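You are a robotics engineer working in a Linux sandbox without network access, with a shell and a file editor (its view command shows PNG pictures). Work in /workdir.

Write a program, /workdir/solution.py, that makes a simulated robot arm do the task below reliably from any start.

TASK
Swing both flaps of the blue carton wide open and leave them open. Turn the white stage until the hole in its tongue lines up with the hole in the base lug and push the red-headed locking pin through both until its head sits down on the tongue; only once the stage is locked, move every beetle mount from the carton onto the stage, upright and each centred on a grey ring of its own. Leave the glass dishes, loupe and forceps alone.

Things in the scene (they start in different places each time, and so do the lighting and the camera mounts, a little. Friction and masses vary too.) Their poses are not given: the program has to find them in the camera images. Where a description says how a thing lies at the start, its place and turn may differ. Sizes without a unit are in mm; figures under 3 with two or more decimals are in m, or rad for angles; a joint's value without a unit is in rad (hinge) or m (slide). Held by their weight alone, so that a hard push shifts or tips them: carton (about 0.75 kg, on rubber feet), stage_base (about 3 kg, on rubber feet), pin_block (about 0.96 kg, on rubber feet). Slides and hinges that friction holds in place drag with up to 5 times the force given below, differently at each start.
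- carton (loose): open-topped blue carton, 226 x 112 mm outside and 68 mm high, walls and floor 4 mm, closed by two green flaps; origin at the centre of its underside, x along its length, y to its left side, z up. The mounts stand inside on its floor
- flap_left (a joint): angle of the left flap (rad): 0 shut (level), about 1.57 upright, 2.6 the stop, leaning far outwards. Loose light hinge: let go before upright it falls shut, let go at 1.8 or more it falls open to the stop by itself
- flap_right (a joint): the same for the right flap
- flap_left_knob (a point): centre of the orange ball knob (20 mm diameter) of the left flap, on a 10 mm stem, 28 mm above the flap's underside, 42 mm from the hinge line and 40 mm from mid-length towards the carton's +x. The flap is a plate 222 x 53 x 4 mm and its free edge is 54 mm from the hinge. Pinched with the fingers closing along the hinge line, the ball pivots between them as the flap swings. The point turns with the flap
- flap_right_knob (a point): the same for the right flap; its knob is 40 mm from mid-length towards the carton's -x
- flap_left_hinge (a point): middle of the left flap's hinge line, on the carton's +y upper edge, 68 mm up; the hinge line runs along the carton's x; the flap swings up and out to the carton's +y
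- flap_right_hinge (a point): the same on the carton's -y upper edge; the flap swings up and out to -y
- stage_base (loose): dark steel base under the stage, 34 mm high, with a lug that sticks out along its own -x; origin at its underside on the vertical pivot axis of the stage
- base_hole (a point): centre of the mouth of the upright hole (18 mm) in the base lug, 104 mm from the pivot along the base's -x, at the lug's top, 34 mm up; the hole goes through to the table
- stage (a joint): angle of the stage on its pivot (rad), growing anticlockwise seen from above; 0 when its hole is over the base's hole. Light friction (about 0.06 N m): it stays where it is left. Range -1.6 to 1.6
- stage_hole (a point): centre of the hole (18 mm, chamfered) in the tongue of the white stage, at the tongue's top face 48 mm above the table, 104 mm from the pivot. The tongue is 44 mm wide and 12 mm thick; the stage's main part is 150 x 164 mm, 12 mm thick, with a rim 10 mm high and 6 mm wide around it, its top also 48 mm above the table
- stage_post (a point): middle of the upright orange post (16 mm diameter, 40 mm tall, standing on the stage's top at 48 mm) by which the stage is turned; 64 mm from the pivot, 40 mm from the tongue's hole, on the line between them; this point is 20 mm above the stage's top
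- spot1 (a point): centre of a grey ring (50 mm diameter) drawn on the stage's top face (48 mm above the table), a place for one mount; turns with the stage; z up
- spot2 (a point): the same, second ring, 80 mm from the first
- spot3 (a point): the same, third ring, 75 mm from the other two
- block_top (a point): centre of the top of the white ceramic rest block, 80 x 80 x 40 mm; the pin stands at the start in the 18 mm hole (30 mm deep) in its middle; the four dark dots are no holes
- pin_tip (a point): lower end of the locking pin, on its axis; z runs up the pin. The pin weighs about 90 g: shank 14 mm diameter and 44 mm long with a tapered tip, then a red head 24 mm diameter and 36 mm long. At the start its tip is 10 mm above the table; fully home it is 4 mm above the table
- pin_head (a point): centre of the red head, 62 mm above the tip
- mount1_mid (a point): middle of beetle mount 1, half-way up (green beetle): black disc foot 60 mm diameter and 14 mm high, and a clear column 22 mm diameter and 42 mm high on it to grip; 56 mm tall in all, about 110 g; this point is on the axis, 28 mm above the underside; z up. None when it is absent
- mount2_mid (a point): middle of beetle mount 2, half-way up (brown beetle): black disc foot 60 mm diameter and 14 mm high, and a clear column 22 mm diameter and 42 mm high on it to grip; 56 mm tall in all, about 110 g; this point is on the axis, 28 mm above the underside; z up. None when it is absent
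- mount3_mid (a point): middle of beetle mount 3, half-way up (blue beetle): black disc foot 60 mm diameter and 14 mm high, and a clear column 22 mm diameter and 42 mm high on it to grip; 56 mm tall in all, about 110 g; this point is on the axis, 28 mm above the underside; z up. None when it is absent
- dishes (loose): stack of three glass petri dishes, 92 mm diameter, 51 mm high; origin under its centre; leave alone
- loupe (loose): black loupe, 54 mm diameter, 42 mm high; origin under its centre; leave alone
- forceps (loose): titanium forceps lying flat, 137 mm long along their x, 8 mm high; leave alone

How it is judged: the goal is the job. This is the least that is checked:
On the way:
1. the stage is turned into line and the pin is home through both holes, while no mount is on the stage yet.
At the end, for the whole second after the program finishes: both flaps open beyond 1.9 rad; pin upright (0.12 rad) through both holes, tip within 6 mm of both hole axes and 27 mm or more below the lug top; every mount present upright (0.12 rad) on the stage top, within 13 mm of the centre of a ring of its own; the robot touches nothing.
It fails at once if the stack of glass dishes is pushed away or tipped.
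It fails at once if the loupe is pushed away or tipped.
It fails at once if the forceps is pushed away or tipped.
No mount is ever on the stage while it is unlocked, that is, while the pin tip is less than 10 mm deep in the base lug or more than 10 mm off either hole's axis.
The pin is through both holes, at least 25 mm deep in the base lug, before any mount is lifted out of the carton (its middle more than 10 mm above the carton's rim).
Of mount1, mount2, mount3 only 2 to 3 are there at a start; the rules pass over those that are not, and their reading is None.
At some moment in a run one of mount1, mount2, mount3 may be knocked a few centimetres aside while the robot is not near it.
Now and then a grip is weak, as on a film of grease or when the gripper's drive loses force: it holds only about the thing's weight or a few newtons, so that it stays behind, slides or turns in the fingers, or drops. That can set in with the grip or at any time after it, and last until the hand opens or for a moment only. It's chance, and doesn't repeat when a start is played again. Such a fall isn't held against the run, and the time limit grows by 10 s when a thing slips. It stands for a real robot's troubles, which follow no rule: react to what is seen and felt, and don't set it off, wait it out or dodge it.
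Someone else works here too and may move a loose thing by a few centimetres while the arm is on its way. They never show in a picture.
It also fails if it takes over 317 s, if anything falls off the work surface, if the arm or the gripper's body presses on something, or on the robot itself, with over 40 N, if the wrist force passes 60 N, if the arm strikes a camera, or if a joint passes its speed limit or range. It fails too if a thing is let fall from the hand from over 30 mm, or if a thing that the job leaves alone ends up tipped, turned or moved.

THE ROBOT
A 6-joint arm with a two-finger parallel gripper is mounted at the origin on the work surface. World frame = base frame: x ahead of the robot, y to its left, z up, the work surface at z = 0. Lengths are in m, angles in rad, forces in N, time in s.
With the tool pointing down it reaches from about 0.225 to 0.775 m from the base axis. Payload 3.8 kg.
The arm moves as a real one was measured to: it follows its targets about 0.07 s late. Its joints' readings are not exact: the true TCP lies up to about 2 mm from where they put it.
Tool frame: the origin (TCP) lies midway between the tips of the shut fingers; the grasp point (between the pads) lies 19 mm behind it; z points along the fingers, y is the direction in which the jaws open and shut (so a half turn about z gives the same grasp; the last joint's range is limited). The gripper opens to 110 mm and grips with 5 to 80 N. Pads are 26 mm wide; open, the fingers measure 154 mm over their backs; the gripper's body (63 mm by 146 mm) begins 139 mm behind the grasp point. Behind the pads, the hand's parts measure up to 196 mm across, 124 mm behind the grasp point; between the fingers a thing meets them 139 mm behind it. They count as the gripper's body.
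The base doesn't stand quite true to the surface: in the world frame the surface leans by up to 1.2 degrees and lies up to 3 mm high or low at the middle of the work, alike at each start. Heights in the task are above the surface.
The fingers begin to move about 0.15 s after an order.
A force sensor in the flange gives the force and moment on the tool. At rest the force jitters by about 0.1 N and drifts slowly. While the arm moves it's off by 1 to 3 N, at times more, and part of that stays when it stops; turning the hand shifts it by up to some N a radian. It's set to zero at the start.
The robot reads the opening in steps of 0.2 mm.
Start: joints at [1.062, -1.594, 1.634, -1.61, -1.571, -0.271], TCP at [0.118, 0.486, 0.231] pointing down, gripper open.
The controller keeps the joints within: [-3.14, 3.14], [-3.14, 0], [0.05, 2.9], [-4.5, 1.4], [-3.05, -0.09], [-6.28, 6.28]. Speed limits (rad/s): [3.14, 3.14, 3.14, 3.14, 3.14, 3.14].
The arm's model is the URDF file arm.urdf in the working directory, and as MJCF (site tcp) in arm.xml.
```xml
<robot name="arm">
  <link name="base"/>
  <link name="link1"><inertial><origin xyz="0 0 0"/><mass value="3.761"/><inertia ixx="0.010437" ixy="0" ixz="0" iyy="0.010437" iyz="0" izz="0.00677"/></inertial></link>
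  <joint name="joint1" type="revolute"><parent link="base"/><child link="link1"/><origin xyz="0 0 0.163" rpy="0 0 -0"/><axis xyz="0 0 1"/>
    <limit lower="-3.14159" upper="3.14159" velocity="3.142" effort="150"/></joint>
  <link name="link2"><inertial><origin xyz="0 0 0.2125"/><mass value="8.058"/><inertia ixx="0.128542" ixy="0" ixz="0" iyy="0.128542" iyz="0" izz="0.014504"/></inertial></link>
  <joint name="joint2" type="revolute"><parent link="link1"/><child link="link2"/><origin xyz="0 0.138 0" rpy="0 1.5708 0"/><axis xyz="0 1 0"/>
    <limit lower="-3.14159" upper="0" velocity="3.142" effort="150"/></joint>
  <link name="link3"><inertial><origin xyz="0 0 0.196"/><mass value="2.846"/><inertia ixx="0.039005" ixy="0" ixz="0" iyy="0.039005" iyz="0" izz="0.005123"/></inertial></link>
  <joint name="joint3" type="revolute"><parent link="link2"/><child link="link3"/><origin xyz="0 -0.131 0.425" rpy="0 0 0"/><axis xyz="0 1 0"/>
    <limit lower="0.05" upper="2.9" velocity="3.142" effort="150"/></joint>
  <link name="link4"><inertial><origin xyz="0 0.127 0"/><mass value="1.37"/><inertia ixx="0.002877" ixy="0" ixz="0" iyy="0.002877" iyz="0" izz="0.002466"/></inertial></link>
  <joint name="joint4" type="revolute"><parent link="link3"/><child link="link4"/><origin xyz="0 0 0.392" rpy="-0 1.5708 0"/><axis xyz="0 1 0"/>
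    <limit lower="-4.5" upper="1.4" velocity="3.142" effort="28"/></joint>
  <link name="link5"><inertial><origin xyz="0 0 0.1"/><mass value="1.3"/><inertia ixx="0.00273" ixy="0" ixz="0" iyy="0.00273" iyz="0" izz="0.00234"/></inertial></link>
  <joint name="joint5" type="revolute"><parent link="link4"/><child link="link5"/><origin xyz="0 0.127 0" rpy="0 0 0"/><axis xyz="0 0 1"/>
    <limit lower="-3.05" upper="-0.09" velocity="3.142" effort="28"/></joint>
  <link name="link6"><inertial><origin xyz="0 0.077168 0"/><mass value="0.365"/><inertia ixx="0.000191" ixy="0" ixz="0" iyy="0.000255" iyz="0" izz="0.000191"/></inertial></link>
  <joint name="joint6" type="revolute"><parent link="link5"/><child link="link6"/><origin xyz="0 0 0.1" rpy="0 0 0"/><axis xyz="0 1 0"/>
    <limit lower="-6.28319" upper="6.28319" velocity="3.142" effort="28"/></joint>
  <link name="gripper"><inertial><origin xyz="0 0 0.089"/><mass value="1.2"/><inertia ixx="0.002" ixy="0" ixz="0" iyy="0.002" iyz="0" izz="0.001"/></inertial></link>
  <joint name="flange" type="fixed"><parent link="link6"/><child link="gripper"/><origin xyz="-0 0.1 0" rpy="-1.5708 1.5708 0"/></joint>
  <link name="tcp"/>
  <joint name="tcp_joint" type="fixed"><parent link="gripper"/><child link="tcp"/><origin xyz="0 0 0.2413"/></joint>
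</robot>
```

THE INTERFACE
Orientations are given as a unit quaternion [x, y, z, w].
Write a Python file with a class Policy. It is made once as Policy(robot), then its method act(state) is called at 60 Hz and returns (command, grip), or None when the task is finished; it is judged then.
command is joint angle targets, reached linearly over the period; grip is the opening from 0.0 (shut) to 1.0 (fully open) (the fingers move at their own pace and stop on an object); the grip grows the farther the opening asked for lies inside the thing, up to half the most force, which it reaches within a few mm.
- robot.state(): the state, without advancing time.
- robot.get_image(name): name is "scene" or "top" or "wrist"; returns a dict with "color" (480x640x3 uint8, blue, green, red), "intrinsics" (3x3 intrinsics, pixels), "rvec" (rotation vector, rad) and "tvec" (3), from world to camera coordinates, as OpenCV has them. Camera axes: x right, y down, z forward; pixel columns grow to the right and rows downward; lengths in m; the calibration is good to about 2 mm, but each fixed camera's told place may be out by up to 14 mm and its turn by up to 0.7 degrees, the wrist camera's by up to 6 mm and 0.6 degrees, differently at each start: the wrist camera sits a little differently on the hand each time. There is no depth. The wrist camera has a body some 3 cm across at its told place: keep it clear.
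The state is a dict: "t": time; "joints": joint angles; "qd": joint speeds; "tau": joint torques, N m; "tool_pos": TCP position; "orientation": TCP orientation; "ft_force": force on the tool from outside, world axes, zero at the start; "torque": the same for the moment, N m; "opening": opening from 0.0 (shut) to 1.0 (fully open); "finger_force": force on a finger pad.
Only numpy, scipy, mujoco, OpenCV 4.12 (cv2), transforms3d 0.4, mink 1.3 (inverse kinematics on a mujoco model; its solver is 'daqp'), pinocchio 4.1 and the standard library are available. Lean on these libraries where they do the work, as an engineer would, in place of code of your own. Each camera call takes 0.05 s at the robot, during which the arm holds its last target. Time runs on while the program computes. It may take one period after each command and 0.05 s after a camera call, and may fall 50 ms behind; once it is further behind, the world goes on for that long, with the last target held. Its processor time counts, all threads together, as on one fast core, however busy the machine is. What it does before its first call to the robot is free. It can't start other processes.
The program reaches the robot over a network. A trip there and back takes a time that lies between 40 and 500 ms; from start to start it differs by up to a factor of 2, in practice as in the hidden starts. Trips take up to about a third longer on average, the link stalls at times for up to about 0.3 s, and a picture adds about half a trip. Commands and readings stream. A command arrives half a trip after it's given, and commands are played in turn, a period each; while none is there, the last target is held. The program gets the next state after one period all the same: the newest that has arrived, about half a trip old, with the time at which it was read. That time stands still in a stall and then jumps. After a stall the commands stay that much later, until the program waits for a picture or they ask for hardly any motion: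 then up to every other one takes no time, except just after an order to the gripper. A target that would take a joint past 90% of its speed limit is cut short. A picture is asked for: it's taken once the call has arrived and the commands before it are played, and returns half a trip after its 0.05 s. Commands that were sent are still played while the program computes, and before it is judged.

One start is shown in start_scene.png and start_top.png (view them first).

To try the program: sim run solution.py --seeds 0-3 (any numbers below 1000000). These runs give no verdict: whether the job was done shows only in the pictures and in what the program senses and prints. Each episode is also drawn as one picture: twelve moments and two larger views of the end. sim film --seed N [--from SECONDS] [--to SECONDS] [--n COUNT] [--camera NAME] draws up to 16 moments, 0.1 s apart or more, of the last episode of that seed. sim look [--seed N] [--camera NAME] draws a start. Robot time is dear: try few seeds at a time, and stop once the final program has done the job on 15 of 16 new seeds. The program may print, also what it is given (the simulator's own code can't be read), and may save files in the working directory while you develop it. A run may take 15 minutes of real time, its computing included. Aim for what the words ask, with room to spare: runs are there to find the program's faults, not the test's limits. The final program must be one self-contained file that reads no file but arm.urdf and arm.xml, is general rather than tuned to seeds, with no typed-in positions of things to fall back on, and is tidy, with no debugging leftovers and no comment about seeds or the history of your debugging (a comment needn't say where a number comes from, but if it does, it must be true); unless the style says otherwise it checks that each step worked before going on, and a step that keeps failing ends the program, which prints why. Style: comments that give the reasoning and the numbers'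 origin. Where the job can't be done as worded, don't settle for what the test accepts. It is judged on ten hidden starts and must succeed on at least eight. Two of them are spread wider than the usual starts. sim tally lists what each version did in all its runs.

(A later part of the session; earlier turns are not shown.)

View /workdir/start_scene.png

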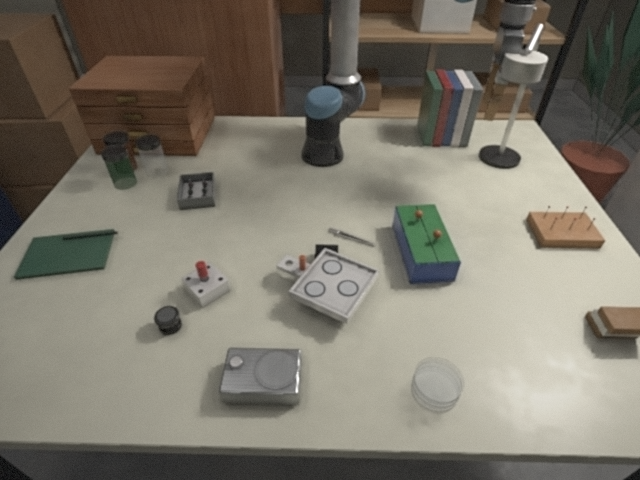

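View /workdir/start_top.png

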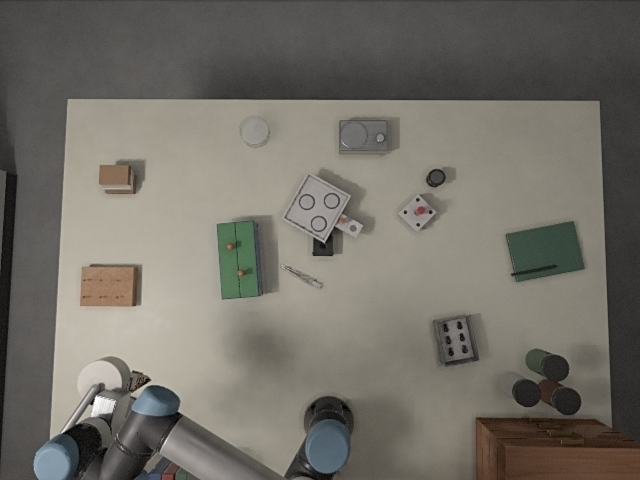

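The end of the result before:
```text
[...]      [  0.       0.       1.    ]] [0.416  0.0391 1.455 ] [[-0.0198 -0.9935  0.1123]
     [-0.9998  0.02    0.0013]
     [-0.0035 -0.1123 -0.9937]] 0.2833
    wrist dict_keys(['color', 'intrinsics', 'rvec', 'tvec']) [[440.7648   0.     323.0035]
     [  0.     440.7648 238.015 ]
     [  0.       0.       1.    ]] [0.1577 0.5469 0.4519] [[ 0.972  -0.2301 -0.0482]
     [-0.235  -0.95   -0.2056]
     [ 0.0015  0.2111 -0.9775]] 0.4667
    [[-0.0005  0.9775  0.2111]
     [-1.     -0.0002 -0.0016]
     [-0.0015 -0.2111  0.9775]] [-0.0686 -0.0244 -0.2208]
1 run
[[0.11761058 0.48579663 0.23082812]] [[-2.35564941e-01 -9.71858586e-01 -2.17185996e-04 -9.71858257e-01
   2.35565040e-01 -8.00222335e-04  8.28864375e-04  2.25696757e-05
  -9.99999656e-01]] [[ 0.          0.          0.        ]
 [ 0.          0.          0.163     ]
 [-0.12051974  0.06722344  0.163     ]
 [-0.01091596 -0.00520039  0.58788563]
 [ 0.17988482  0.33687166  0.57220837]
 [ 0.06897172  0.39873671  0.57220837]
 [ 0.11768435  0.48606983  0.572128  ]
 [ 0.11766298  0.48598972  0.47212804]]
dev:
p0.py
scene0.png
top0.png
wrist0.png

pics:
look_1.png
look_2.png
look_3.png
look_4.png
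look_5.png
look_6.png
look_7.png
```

```bash
cd /workdir; cat > dev/base.py <<'E'
import numpy as np, cv2, os, pickle, mujoco, mink
from scipy.spatial.transform import Rotation as Ro
def down(yaw):
    c,s=np.cos(yaw),np.sin(yaw)
    return np.array([[c,s,0],[s,-c,0],[0,0,-1.]])
class Base:
    def __init__(s,r):
        s.r=r; s.m=mujoco.MjModel.from_xml_path('arm.xml'); s.cfg=mink.Configuration(s.m)
        s.task=mink.FrameTask('tcp','site',1.,1.); s.g=1.; s.gen=None; s.log=[]
    def ik(s,p,R,q):
        s.cfg.update(q); s.task.set_target(mink.SE3.from_rotation_and_translation(mink.SO3.from_matrix(R),p))
        for i in range(2):
            s.cfg.integrate_inplace(mink.solve_ik(s.cfg,[s.task],1.,'daqp',1e-6),1.)
        return s.cfg.q.copy()
    def move(s,p,yaw,v=.25):
        p=np.array(p,float);p0,y0=s.p,s.yaw
        T=max(np.linalg.norm(p-p0)/v,abs(yaw-y0)/1.0,.5); n=int(T*60)
        for i in range(1,n+1):
            u=i/n;u=u**3*(10-15*u+6*u*u)
            s.p=p0+(p-p0)*u;s.yaw=y0+(yaw-y0)*u
            s.q=s.ik(s.p,down(s.yaw),s.q); yield
    def wait(s,t):
        for i in range(int(t*60)): yield
    def snap(s,c='wrist'):
        yield from s.wait(.4)
        im=s.r.get_image(c); yield
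        im['st']=s.st; im['name']=c; im['cmd']=(s.p,s.yaw); s.log.append(im)
        return im
    def act(s,st):
        s.st=st
        if s.gen is None:
            s.q=np.array(st['joints']); s.p=np.array(st['tool_pos']); R=Ro.from_quat(st['orientation']).as_matrix(); s.yaw=np.arctan2(R[1,0],R[0,0]); s.gen=s.run()
        try: next(s.gen)
        except StopIteration:
            return None
        return s.q,s.g
E
cat dev/base.py > dev/p1.py; cat >> dev/p1.py <<'E'
class Policy(Base):
    def run(s):
        print(s.yaw)
        yield from s.snap('top'); yield from s.snap('scene')
        yield from s.move([.3,.35,.231],s.yaw,.1)
        print(s.st['ft_force'])
        for p,y in [([.5,.25,.2],-np.pi/2),([.5,.25,.2],-np.pi),([.55,0,.2],-np.pi),([.5,0,.11],-np.pi),([.5,0,.11],-np.pi/2),([.5,0,.11],0),([.48,-.2,.13],0),([.48,-.2,.13],-np.pi/2),([.48,-.2,.13],-np.pi)]:
            yield from s.move(p,y); im=yield from s.snap()
            Rt=Ro.from_quat(s.st['orientation']).as_matrix();R=cv2.Rodrigues(np.array(im['rvec']))[0]; C=-R.T@np.array(im['tvec']).ravel()
            print(np.round(s.st['joints'],2),np.round(s.st['tool_pos']-s.p,4),np.round(Rt.T@(C-s.st['tool_pos']),5),np.round(Ro.from_matrix(Rt.T@R.T).as_rotvec(),5),np.round(s.st['ft_force'],1))
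        s.g=0; yield from s.wait(1.5); yield from s.snap()
        s.g=.3; yield from s.wait(1); yield from s.snap();yield from s.snap('scene')
        pickle.dump(s.log,open('dev/s1.pk','wb'))
E
sim run dev/p1.py --seeds 1; python3 -c "
import pickle,cv2,numpy as np
L=pickle.load(open('dev/s1.pk','rb'));ims=[l['color'] for l in L[2:]]
cv2.imwrite('m.png',np.vstack([np.hstack(ims[i:i+3]) for i in range(0,12,3)]))"
```

View /workdir/m.png

```text
seed 1: ran (25.59 s, 0.08 s of it while the program computed)
  peaks (forces smoothed over 0.04 s; joint_speed as a share of its limit): {'wrist_N': 3.3, 'joint_speed': 0.59}
  printed:
    -1.8085966535907618
    [0.33919522 0.83022197 0.16492424]
    [ 0.22 -1.45  1.56 -1.68 -1.57 -1.35] [0. 0. 0.] [-0.06861 -0.02444 -0.22081] [-0.16583  0.16826 -1.56469] [ 0.8  1.2 -0. ]
    [ 0.22 -1.45  1.56 -1.68 -1.57  0.22] [ 0. -0.  0.] [-0.06861 -0.02443 -0.22081] [-0.16582  0.16828 -1.56471] [-7.   0.7  0. ]
    [-0.25 -1.47  1.58 -1.68 -1.57 -0.25] [ 0. -0.  0.] [-0.06861 -0.02443 -0.2208 ] [-0.16584  0.16828 -1.56471] [-7.6  0.6 -0. ]
    [-0.27 -1.54  1.89 -1.93 -1.57 -0.27] [ 0. -0.  0.] [-0.06861 -0.02443 -0.22081] [-0.16583  0.16827 -1.5647 ] [-7.   0.3  0.4]
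    [-0.27 -1.54  1.89 -1.93 -1.57 -1.84] [ 0.  0. -0.] [-0.06861 -0.02443 -0.22082] [-0.16582  0.16828 -1.56471] [1.6 1.  0.3]
    [-0.27 -1.54  1.89 -1.93 -1.57 -3.41] [0. 0. 0.] [-0.06861 -0.02443 -0.22081] [-0.16581  0.16826 -1.5647 ] [ 0.6  9.6 -0.1]
    [-0.66 -1.51  1.8  -1.87 -1.57 -3.8 ] [ 0. -0.  0.] [-0.06861 -0.02443 -0.22081] [-0.16582  0.16826 -1.5647 ] [ 0.3  9.7 -0.3]
    [-0.66 -1.51  1.8  -1.87 -1.57 -2.23] [ 0. -0.  0.] [-0.06861 -0.02444 -0.22081] [-0.16583  0.16826 -1.5647 ] [ 1.3  2.  -0. ]
    [-0.66 -1.51  1.8  -1.87 -1.57 -0.66] [-0. -0.  0.] [-0.06861 -0.02443 -0.22081] [-0.16581  0.16827 -1.56471] [-6.9  0.4 -0.4]
seed 1 drawn, picture: /workdir/pics/film_2_1.png
1 run
```

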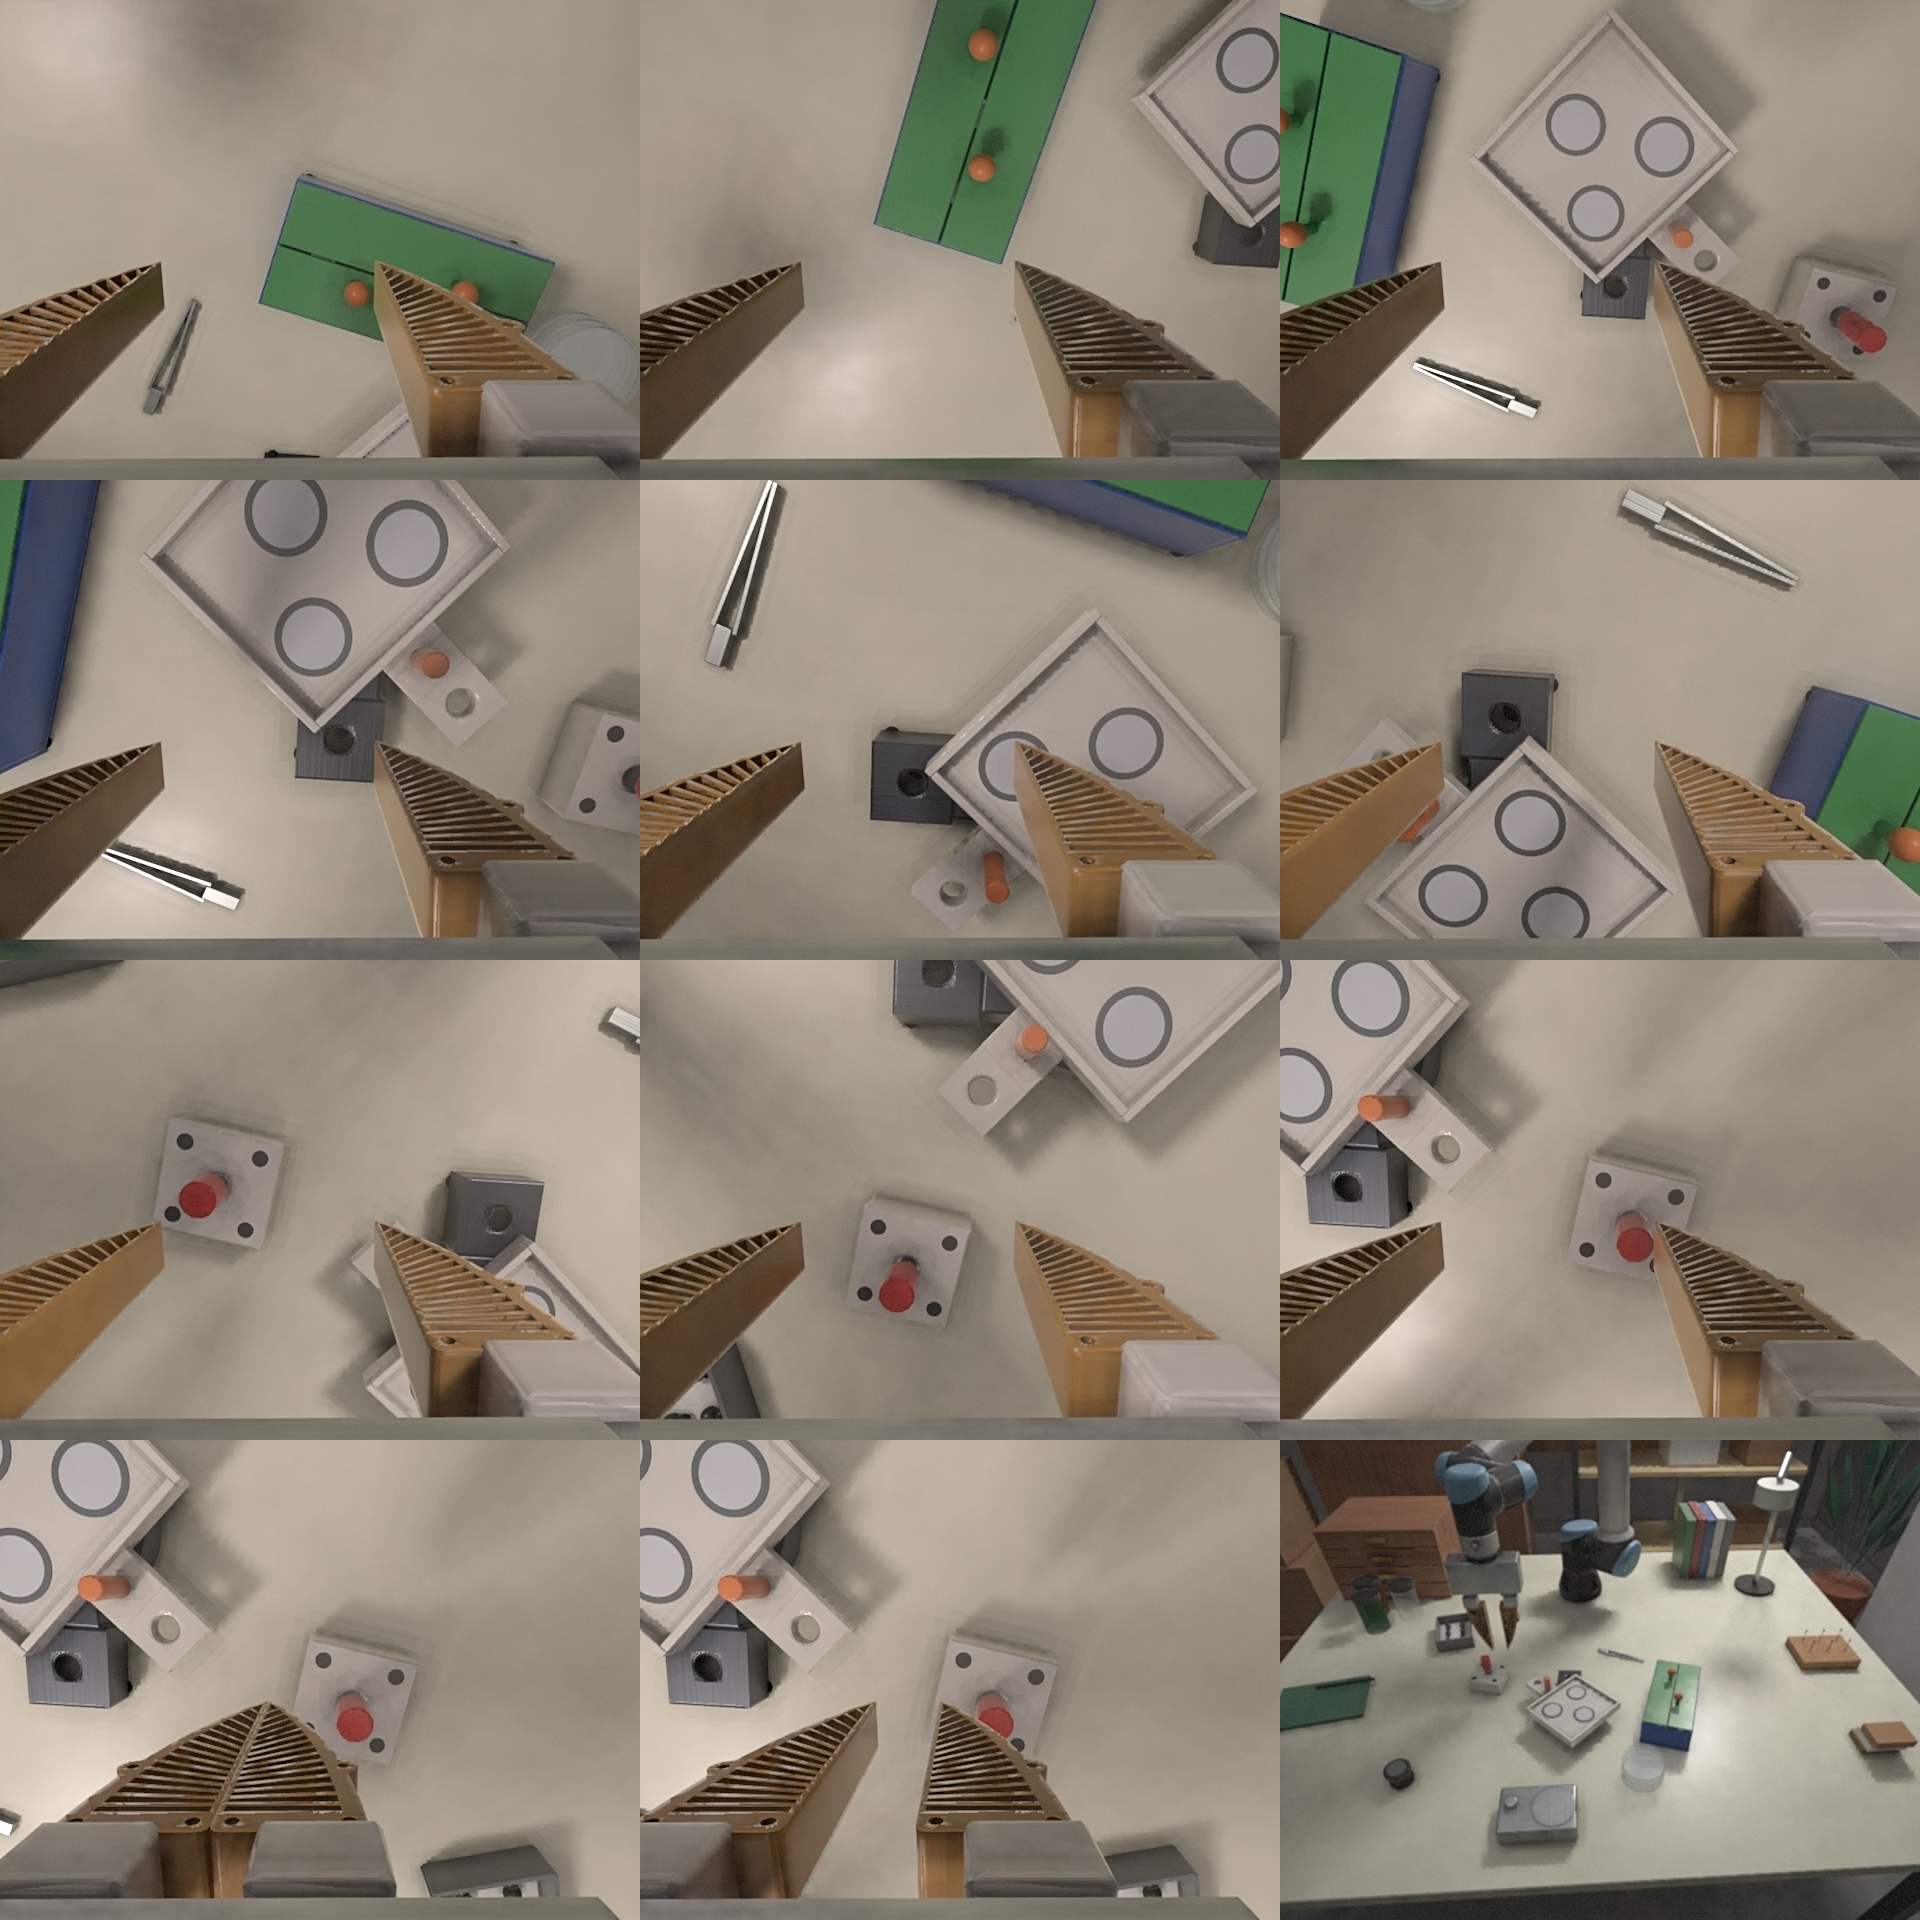

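```bash
cd /workdir; cat > dev/ba0.py <<'E'
import pickle,cv2,numpy as np
from scipy.spatial.transform import Rotation as Ro
from scipy.optimize import least_squares
from scipy.ndimage import map_coordinates
np.set_printoptions(precision=4,suppress=True,linewidth=150)
L=pickle.load(open('dev/s1.pk','rb'))
def cam(l):
    R=cv2.Rodrigues(np.array(l['rvec']))[0]; return np.array(l['intrinsics']),R,-R.T@np.array(l['tvec']).ravel()
def proj(c,P):
    K,R,C=c; x=(P-C)@R.T@K.T; return x[...,:2]/x[...,2:]
def ortho(l,cen,z,half,res):
    g=np.arange(-half,half,res); X,Y=np.meshgrid(cen[0]+g,cen[1]+g); uv=proj(cam(l),np.dstack([X,Y,X*0+z])).astype('f4')
    return cv2.remap(l['color'],uv[...,0],uv[...,1],cv2.INTER_CUBIC)
if __name__=='__main__':
  o=[ortho(L[i],(.58,0),z,.16,.0004) for i,z in [(4,.048),(5,.048),(6,.034),(7,.034)]]
  cv2.imwrite('m.png',np.vstack([np.hstack(o[:2]),np.hstack(o[2:])]))
E
python3 dev/ba0.py
```

View /workdir/m.png

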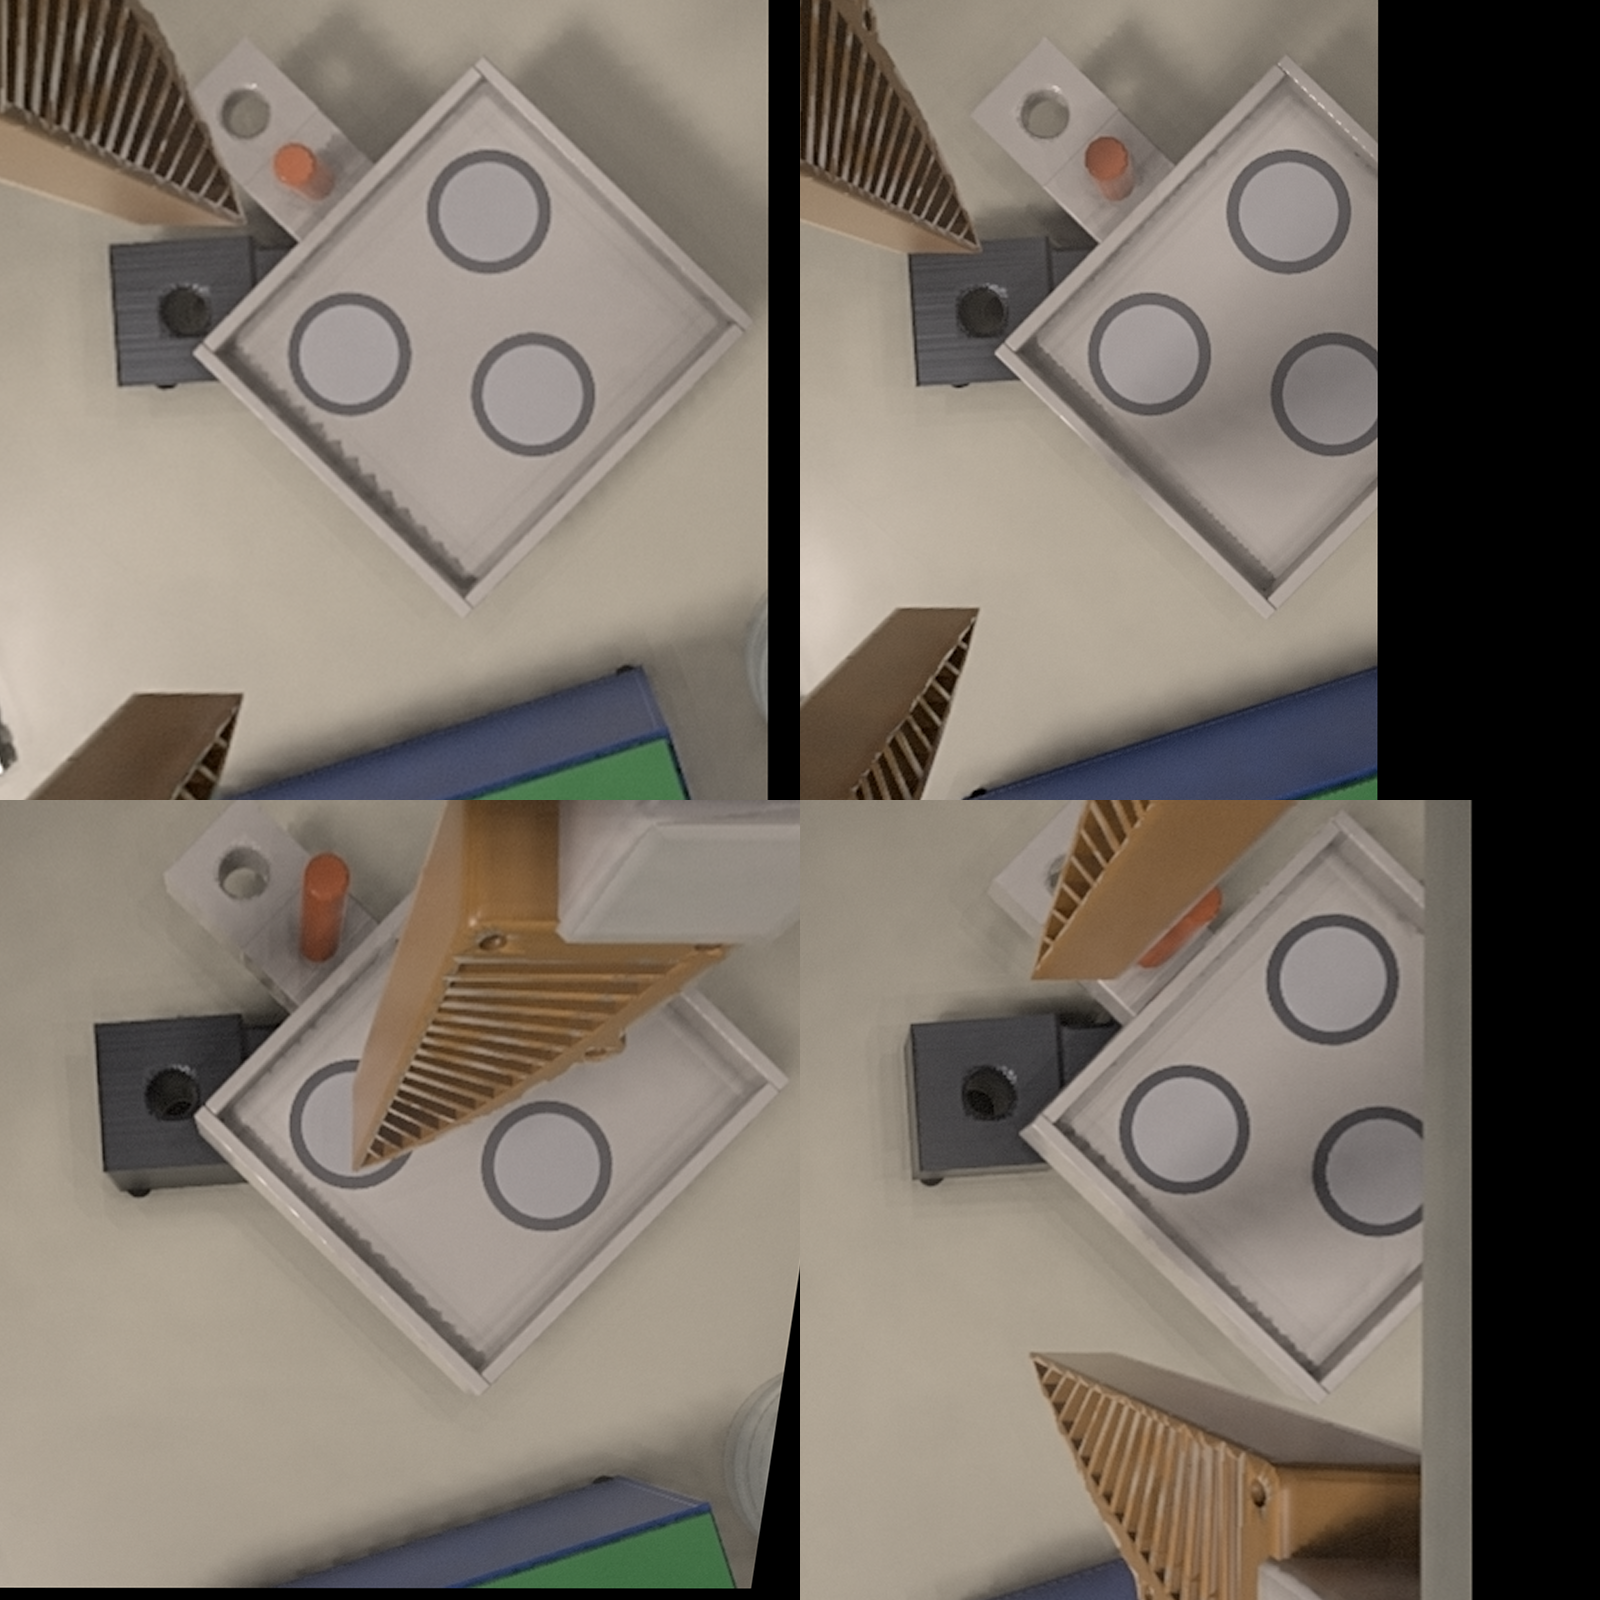

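```bash
cd /workdir; cat > dev/core.py <<'E'
import itertools

import cv2
import mink
import mujoco
import numpy as np
from scipy.optimize import least_squares
from scipy.spatial.transform import Rotation

RATE = 60
UP = np.array([0.0, 0.0, 1.0])
FULL_OPENING = 0.110
STAGE_TOP=.048
RINGS=np.array([[-.0067,.04],[-.0067,-.04],[.0568,0]])

class Failure(Exception):
    pass

def wrap(a):
    return (a + np.pi) % (2 * np.pi) - np.pi

def turn(a):
    return np.array([[np.cos(a), -np.sin(a)], [np.sin(a), np.cos(a)]])

def heading(a):
    return np.stack([np.cos(a), np.sin(a)], axis=-1)

def bearing(v):
    return np.arctan2(v[1], v[0])

def dist(a, b):
    return np.linalg.norm(np.asarray(a) - np.asarray(b), axis=-1)

def tool_rotation(yaw, tilt):
    return Rotation.from_euler("ZXY", [yaw, np.pi, tilt]).as_matrix()

class View:
    def __init__(self, image, correction=np.zeros(6)):
        self.image = image
        self.color = image["color"]
        self.K = np.asarray(image["intrinsics"], float)
        told = Rotation.from_rotvec(np.ravel(image["rvec"])).as_matrix().T
        self.origin = told @ (correction[:3] - np.ravel(image["tvec"]))
        self.axes = told @ Rotation.from_rotvec(correction[3:]).as_matrix()

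    def project(self, points):
        x = (points - self.origin) @ self.axes @ self.K.T
        return x[..., :2] / x[..., 2:]

    def rays(self, pixels):
        pixels = np.asarray(pixels, float)
        return np.concatenate([pixels, np.ones_like(pixels[..., :1])], -1) @ np.linalg.inv(self.K).T @ self.axes.T

    def on_level(self, pixels, z):
        rays = self.rays(pixels)
        return (self.origin + rays * (z - self.origin[2]) / rays[..., 2:])[..., :2]

    def pixels(self, xy, z):
        return self.project(np.concatenate([xy, np.full_like(xy[..., :1], z)], -1))

    def sample(self, channel, xy, z):
        uv = self.pixels(xy, z).astype(np.float32)
        return cv2.remap(channel, uv[..., 0], uv[..., 1], cv2.INTER_LINEAR, borderMode=cv2.BORDER_REPLICATE)

    @property
    def gray(self):
        return cv2.cvtColor(self.color, cv2.COLOR_BGR2GRAY).astype(np.float32)

HUES={'orange':(5,16,135),'red':(-8,4,120),'green':(45,80,90),'blue':(103,128,70)}
def colour_mask(view,name):
    lo,hi,sat=HUES[name]
    h,s,v=cv2.split(cv2.cvtColor(view.color,cv2.COLOR_BGR2HSV))
    return (((h.astype(int)-lo)%180<=hi-lo)&(s>=sat)&(v>35)).astype(np.uint8)

def grid(centre, half, step):
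    g = np.arange(-half, half, step)
    return np.dstack(np.meshgrid(centre[0] + g, centre[1] + g))

def edge_points(view, channel, points, normals, z, reach):
    step=.00025
    s=np.arange(-reach,reach+step,step)
    prof=view.sample(channel,points[:,None]+normals[:,None]*s[None,:,None],z)
    g=cv2.GaussianBlur(np.gradient(prof,axis=1),(9,1),1.5)
    k=np.clip(g.argmax(1),1,len(s)-2); i=np.arange(len(k))
    a,b,c=g[i,k-1],g[i,k],g[i,k+1]
    off=s[k]+step*np.clip(.5*(a-c)/np.minimum(a-2*b+c,-1e-6),-1,1)
    return points+normals*off[:,None], b

def fit_circle(view, channel, centre, radius, z, reach, sign=1, angles=None):
    normals=heading(np.linspace(0,2*np.pi,72,endpoint=False) if angles is None else angles)
    for r in (reach,.0015):
        pts,st=edge_points(view,channel,centre+radius*normals,sign*normals,z,r)
        f=least_squares(lambda c:(dist(pts,c[:2])-c[2]*1)*1e3,[*centre,radius],loss='cauchy',f_scale=.3)
        centre=f.x[:2]
    return centre,f.x[2],np.mean(np.abs(f.fun)<.5)

def ring_candidates(view,centre,half,z,step):
    xy=grid(centre,half,step)
    flat=np.log(view.sample(view.gray,xy,z)+10)
    n=int(.029/step)
    r=np.hypot(*np.mgrid[-n:n+1,-n:n+1])*step
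    t=-np.exp(-.5*((r-.023)/.002)**2).astype(np.float32)
    score=cv2.matchTemplate(flat,t,cv2.TM_CCOEFF_NORMED)
    peak=(score==cv2.dilate(score,np.ones((n,n))))&(score>.3)
    i,j=np.nonzero(peak); o=np.argsort(-score[i,j])[:8]
    return xy[i+n,j+n][o],score[i,j][o]

def ring_triple(pts,scores,tol):
    best=None
    for idx in itertools.permutations(range(len(pts)),3):
        p=pts[list(idx)]; pose,err=fit_pose(RINGS,p)
        if err<tol:
            v=scores[list(idx)].sum()-err*10
            if best is None or v>best[0]: best=v,p
    return None if best is None else best[1]

def fit_pose(model,pts):
    a,b=model-model.mean(0),pts-pts.mean(0)
    yaw=np.arctan2((a[:,0]*b[:,1]-a[:,1]*b[:,0]).sum(),(a*b).sum())
    o=pts.mean(0)-turn(yaw)@model.mean(0)
    return np.array([*o,yaw]),dist(a@turn(yaw).T,b).max()

def blobs(view,name,z,amin,amax):
    m=colour_mask(view,name); n,lab,st,c=cv2.connectedComponentsWithStats(m)
    px=((view.origin[2]-z)/view.K[0,0])**2
    return [view.on_level(c[i],z) for i in range(1,n) if amin<st[i,4]*px<amax]

class Arm:
    def __init__(self,robot):
        self.robot=robot
        self.config=mink.Configuration(mujoco.MjModel.from_xml_path('arm.xml'))
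        self.task=mink.FrameTask('tcp','site',1.,1.)
        self.limits=[mink.ConfigurationLimit(self.config.model)]
        self.gap=FULL_OPENING; self.correction=np.zeros(6); self.script=None; self.log=[]
    def command(self,pose):
        self.pose=np.array(pose,float)
        self.task.set_target(mink.SE3.from_rotation_and_translation(mink.SO3.from_matrix(tool_rotation(*pose[3:])),self.pose[:3]))
        for _ in range(2):
            self.config.integrate_inplace(mink.solve_ik(self.config,[self.task],1.,'daqp',1e-6,limits=self.limits),1.)
    def follow(self,path,T):
        n=int(T*RATE)
        for i in range(1,n+1):
            self.command(path(.5-.5*np.cos(np.pi*i/n))); yield
    def move(self,goal,speed=.2):
        start=self.pose; d=np.array(goal,float)-start
        yield from self.follow(lambda u:start+u*d,max(np.linalg.norm(d[:3])/speed,np.abs(d[3:]).max()/1.1,.5))
    def wait(self,t):
        for _ in range(int(t*RATE)): yield
    def look(self,name='wrist'):
        yield from self.wait(.3)
        im=self.robot.get_image(name); yield
        im['pose']=self.pose.copy(); im['st']=self.state; im['name']=name; im['corr']=self.correction.copy(); self.log.append(im)
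        return View(im,self.correction if name=='wrist' else np.zeros(6))
    def act(self,state):
        self.state=state
        if self.script is None:
            self.config.update(np.array(state['joints']))
            R=Rotation.from_quat(state['orientation']).as_matrix()
            self.pose=np.array([*state['tool_pos'],bearing(R[:,0]),0]); self.script=self.run()
        try: next(self.script)
        except StopIteration: return None
        return self.config.q.copy(),self.gap/FULL_OPENING
CAM=np.array([-.0686,-.0244,-.2208])
def over(xy,zc,yaw,tilt=0,z=.048):
    R=tool_rotation(yaw,tilt); d=R@[0,0,1]
    C=np.array([*xy,z])-d*zc
    return [*(C-R@CAM),yaw,tilt]
E
cat > dev/t1.py <<'E'
import sys; sys.path.insert(0,'dev')
from core import *
import pickle
np.set_printoptions(precision=4,suppress=True,linewidth=150)
L=pickle.load(open('dev/s1.pk','rb'))
v=View(L[0]); p,s=ring_candidates(v,(.5,0),.4,.048,.002); print(p,s,ring_triple(p,s,.006))
print(blobs(v,'orange',.096,1e-4,8e-4),blobs(v,'red',.08,2e-4,15e-4),blobs(v,'green',.07,.005,.04))
for l in L[4:8]:
    v=View(l); p,s=ring_candidates(v,(.58,0),.13,.048,.001); print(s)
    for c in p[:3]: print(fit_circle(v,v.gray,c,.025,.048,.003),fit_circle(v,v.gray,c,.021,.048,.003,-1))
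for i,pts in [(3,[(342,45),(341,168),(320,130)]),(4,[(402,238),(592,340),(400,300),(100,180),(120,130)]),(8,[(197,237),(100,320),(400,330)])]:
    h=cv2.cvtColor(L[i]['color'],cv2.COLOR_BGR2HSV); print([h[y,x] for x,y in pts])
E
python3 dev/t1.py
```

```text
[[ 0.626  0.016]
 [ 0.554  0.   ]
 [ 0.608 -0.058]
 [ 0.748 -0.368]
 [ 0.852  0.364]
 [ 0.822 -0.102]
 [ 0.82  -0.026]
 [ 0.662  0.164]] [0.9005 0.8543 0.8423 0.5631 0.3663 0.3593 0.3499 0.3345] [[ 0.554  0.   ]
 [ 0.608 -0.058]
 [ 0.626  0.016]]
[array([ 0.0343, -0.5634]), array([ 0.0185, -0.5891]), array([-0.0009, -0.6221])] [] []
[0.9005 0.8783 0.7516 0.3485]
(array([ 0.6331, -0.0023]), np.float64(0.024741267996415274), np.float64(1.0)) (array([ 0.633 , -0.0022]), np.float64(0.019879007158992403), np.float64(1.0))
(array([ 0.6154, -0.0755]), np.float64(0.024787267627947845), np.float64(1.0)) (array([ 0.6152, -0.0754]), np.float64(0.019602968842605466), np.float64(0.9722222222222222))
(array([ 0.5597, -0.0185]), np.float64(0.02455380939313258), np.float64(0.9861111111111112)) (array([ 0.5594, -0.0184]), np.float64(0.019652882407205752), np.float64(1.0))
[0.8393 0.7029 0.6969 0.3213 0.3174]
(array([ 0.6153, -0.0755]), np.float64(0.024879237077778716), np.float64(1.0)) (array([ 0.6152, -0.0754]), np.float64(0.019555431768898908), np.float64(1.0))
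(array([ 0.5596, -0.0185]), np.float64(0.024592492599360874), np.float64(1.0)) (array([ 0.5594, -0.0185]), np.float64(0.01955754959385031), np.float64(1.0))
(array([ 0.6329, -0.0024]), np.float64(0.024794668242528208), np.float64(0.8333333333333334)) (array([ 0.6331, -0.0023]), np.float64(0.01973993472638226), np.float64(0.8472222222222222))
[0.779  0.3776]
(array([ 0.6331, -0.0099]), np.float64(0.024884490434437082), np.float64(1.0)) (array([ 0.6332, -0.0099]), np.float64(0.020059609323860535), np.float64(0.9861111111111112))
(array([ 0.5596, -0.0258]), np.float64(0.024642621705890554), np.float64(0.7777777777777778)) (array([ 0.5595, -0.0258]), np.float64(0.01970951580875493), np.float64(0.75))
[0.9125 0.8275 0.7475]
(array([ 0.6233, -0.083 ]), np.float64(0.025080228411980075), np.float64(1.0)) (array([ 0.6235, -0.0832]), np.float64(0.02005015007123648), np.float64(0.9166666666666666))
(array([ 0.5669, -0.0258]), np.float64(0.024732964193984436), np.float64(1.0)) (array([ 0.567 , -0.0258]), np.float64(0.019867765447457407), np.float64(1.0))
(array([ 0.6408, -0.0098]), np.float64(0.024933849430076444), np.float64(0.8194444444444444)) (array([ 0.6412, -0.0098]), np.float64(0.02014845855484802), np.float64(0.8055555555555556))
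[array([ 10, 144, 165], dtype=uint8), array([ 10, 148, 172], dtype=uint8), array([ 60,  93, 112], dtype=uint8)]
[array([  9, 140, 171], dtype=uint8), array([  1, 152, 129], dtype=uint8), array([ 13,  48, 121], dtype=uint8), array([112,  99, 100], dtype=uint8), array([116,  55,  97], dtype=uint8)]
[array([  1, 166, 120], dtype=uint8), array([ 15, 132, 131], dtype=uint8), array([ 17,  58, 127], dtype=uint8)]
```

```bash
cd /workdir; cat > dev/t2.py <<'E'
import cv2,numpy as np
rows=[]
for f in ['start_top.png']+[f'pics/look_{i}.png' for i in range(2,8)]:
    im=cv2.imread(f)[130:320,190:490]; h=cv2.cvtColor(im,cv2.COLOR_BGR2HSV)
    b,g,r=cv2.split(im.astype('f4')+5)
    red=(r-g)/(r+g); gr=(g-np.maximum(r,b))/(g)
    print(red.max(),gr.max(),np.median(red),np.median(gr),np.percentile(gr,98))
    o=im.copy(); o[red>.12]=(0,128,255); o[(red>.12)&((g-b)/(r-b)<.15)]=(0,0,255); o[gr>.15]=(0,255,0)
    rows.append(np.vstack([im,o]))
rows.append(rows[0]*0)
cv2.imwrite('m.png',cv2.resize(np.vstack([np.hstack(rows[:4]),np.hstack(rows[4:])]),None,fx=1.6,fy=1.6))
E
python3 dev/t2.py
```

View /workdir/m.png

```text
0.33684212 0.45454547 0.015673982 -0.031847134 0.25
0.30097088 0.6136364 0.006060606 -0.0121951215 0.28688523
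0.32876712 0.54545456 0.007751938 -0.015625 0.24038461
0.3255814 0.509434 0.0062111802 -0.0125 0.27966103
0.30769232 0.53061223 0.00877193 -0.01775148 0.2792793
0.34969324 0.57575756 0.0033003301 -0.0066225166 0.27358928
0.24170616 0.33870968 0.0070921984 -0.014285714 0.25688073
/workdir/dev/t2.py:8: RuntimeWarning: divide by zero encountered in divide
  o=im.copy(); o[red>.12]=(0,128,255); o[(red>.12)&((g-b)/(r-b)<.15)]=(0,0,255); o[gr>.15]=(0,255,0)
/workdir/dev/t2.py:8: RuntimeWarning: invalid value encountered in divide
  o=im.copy(); o[red>.12]=(0,128,255); o[(red>.12)&((g-b)/(r-b)<.15)]=(0,0,255); o[gr>.15]=(0,255,0)
```

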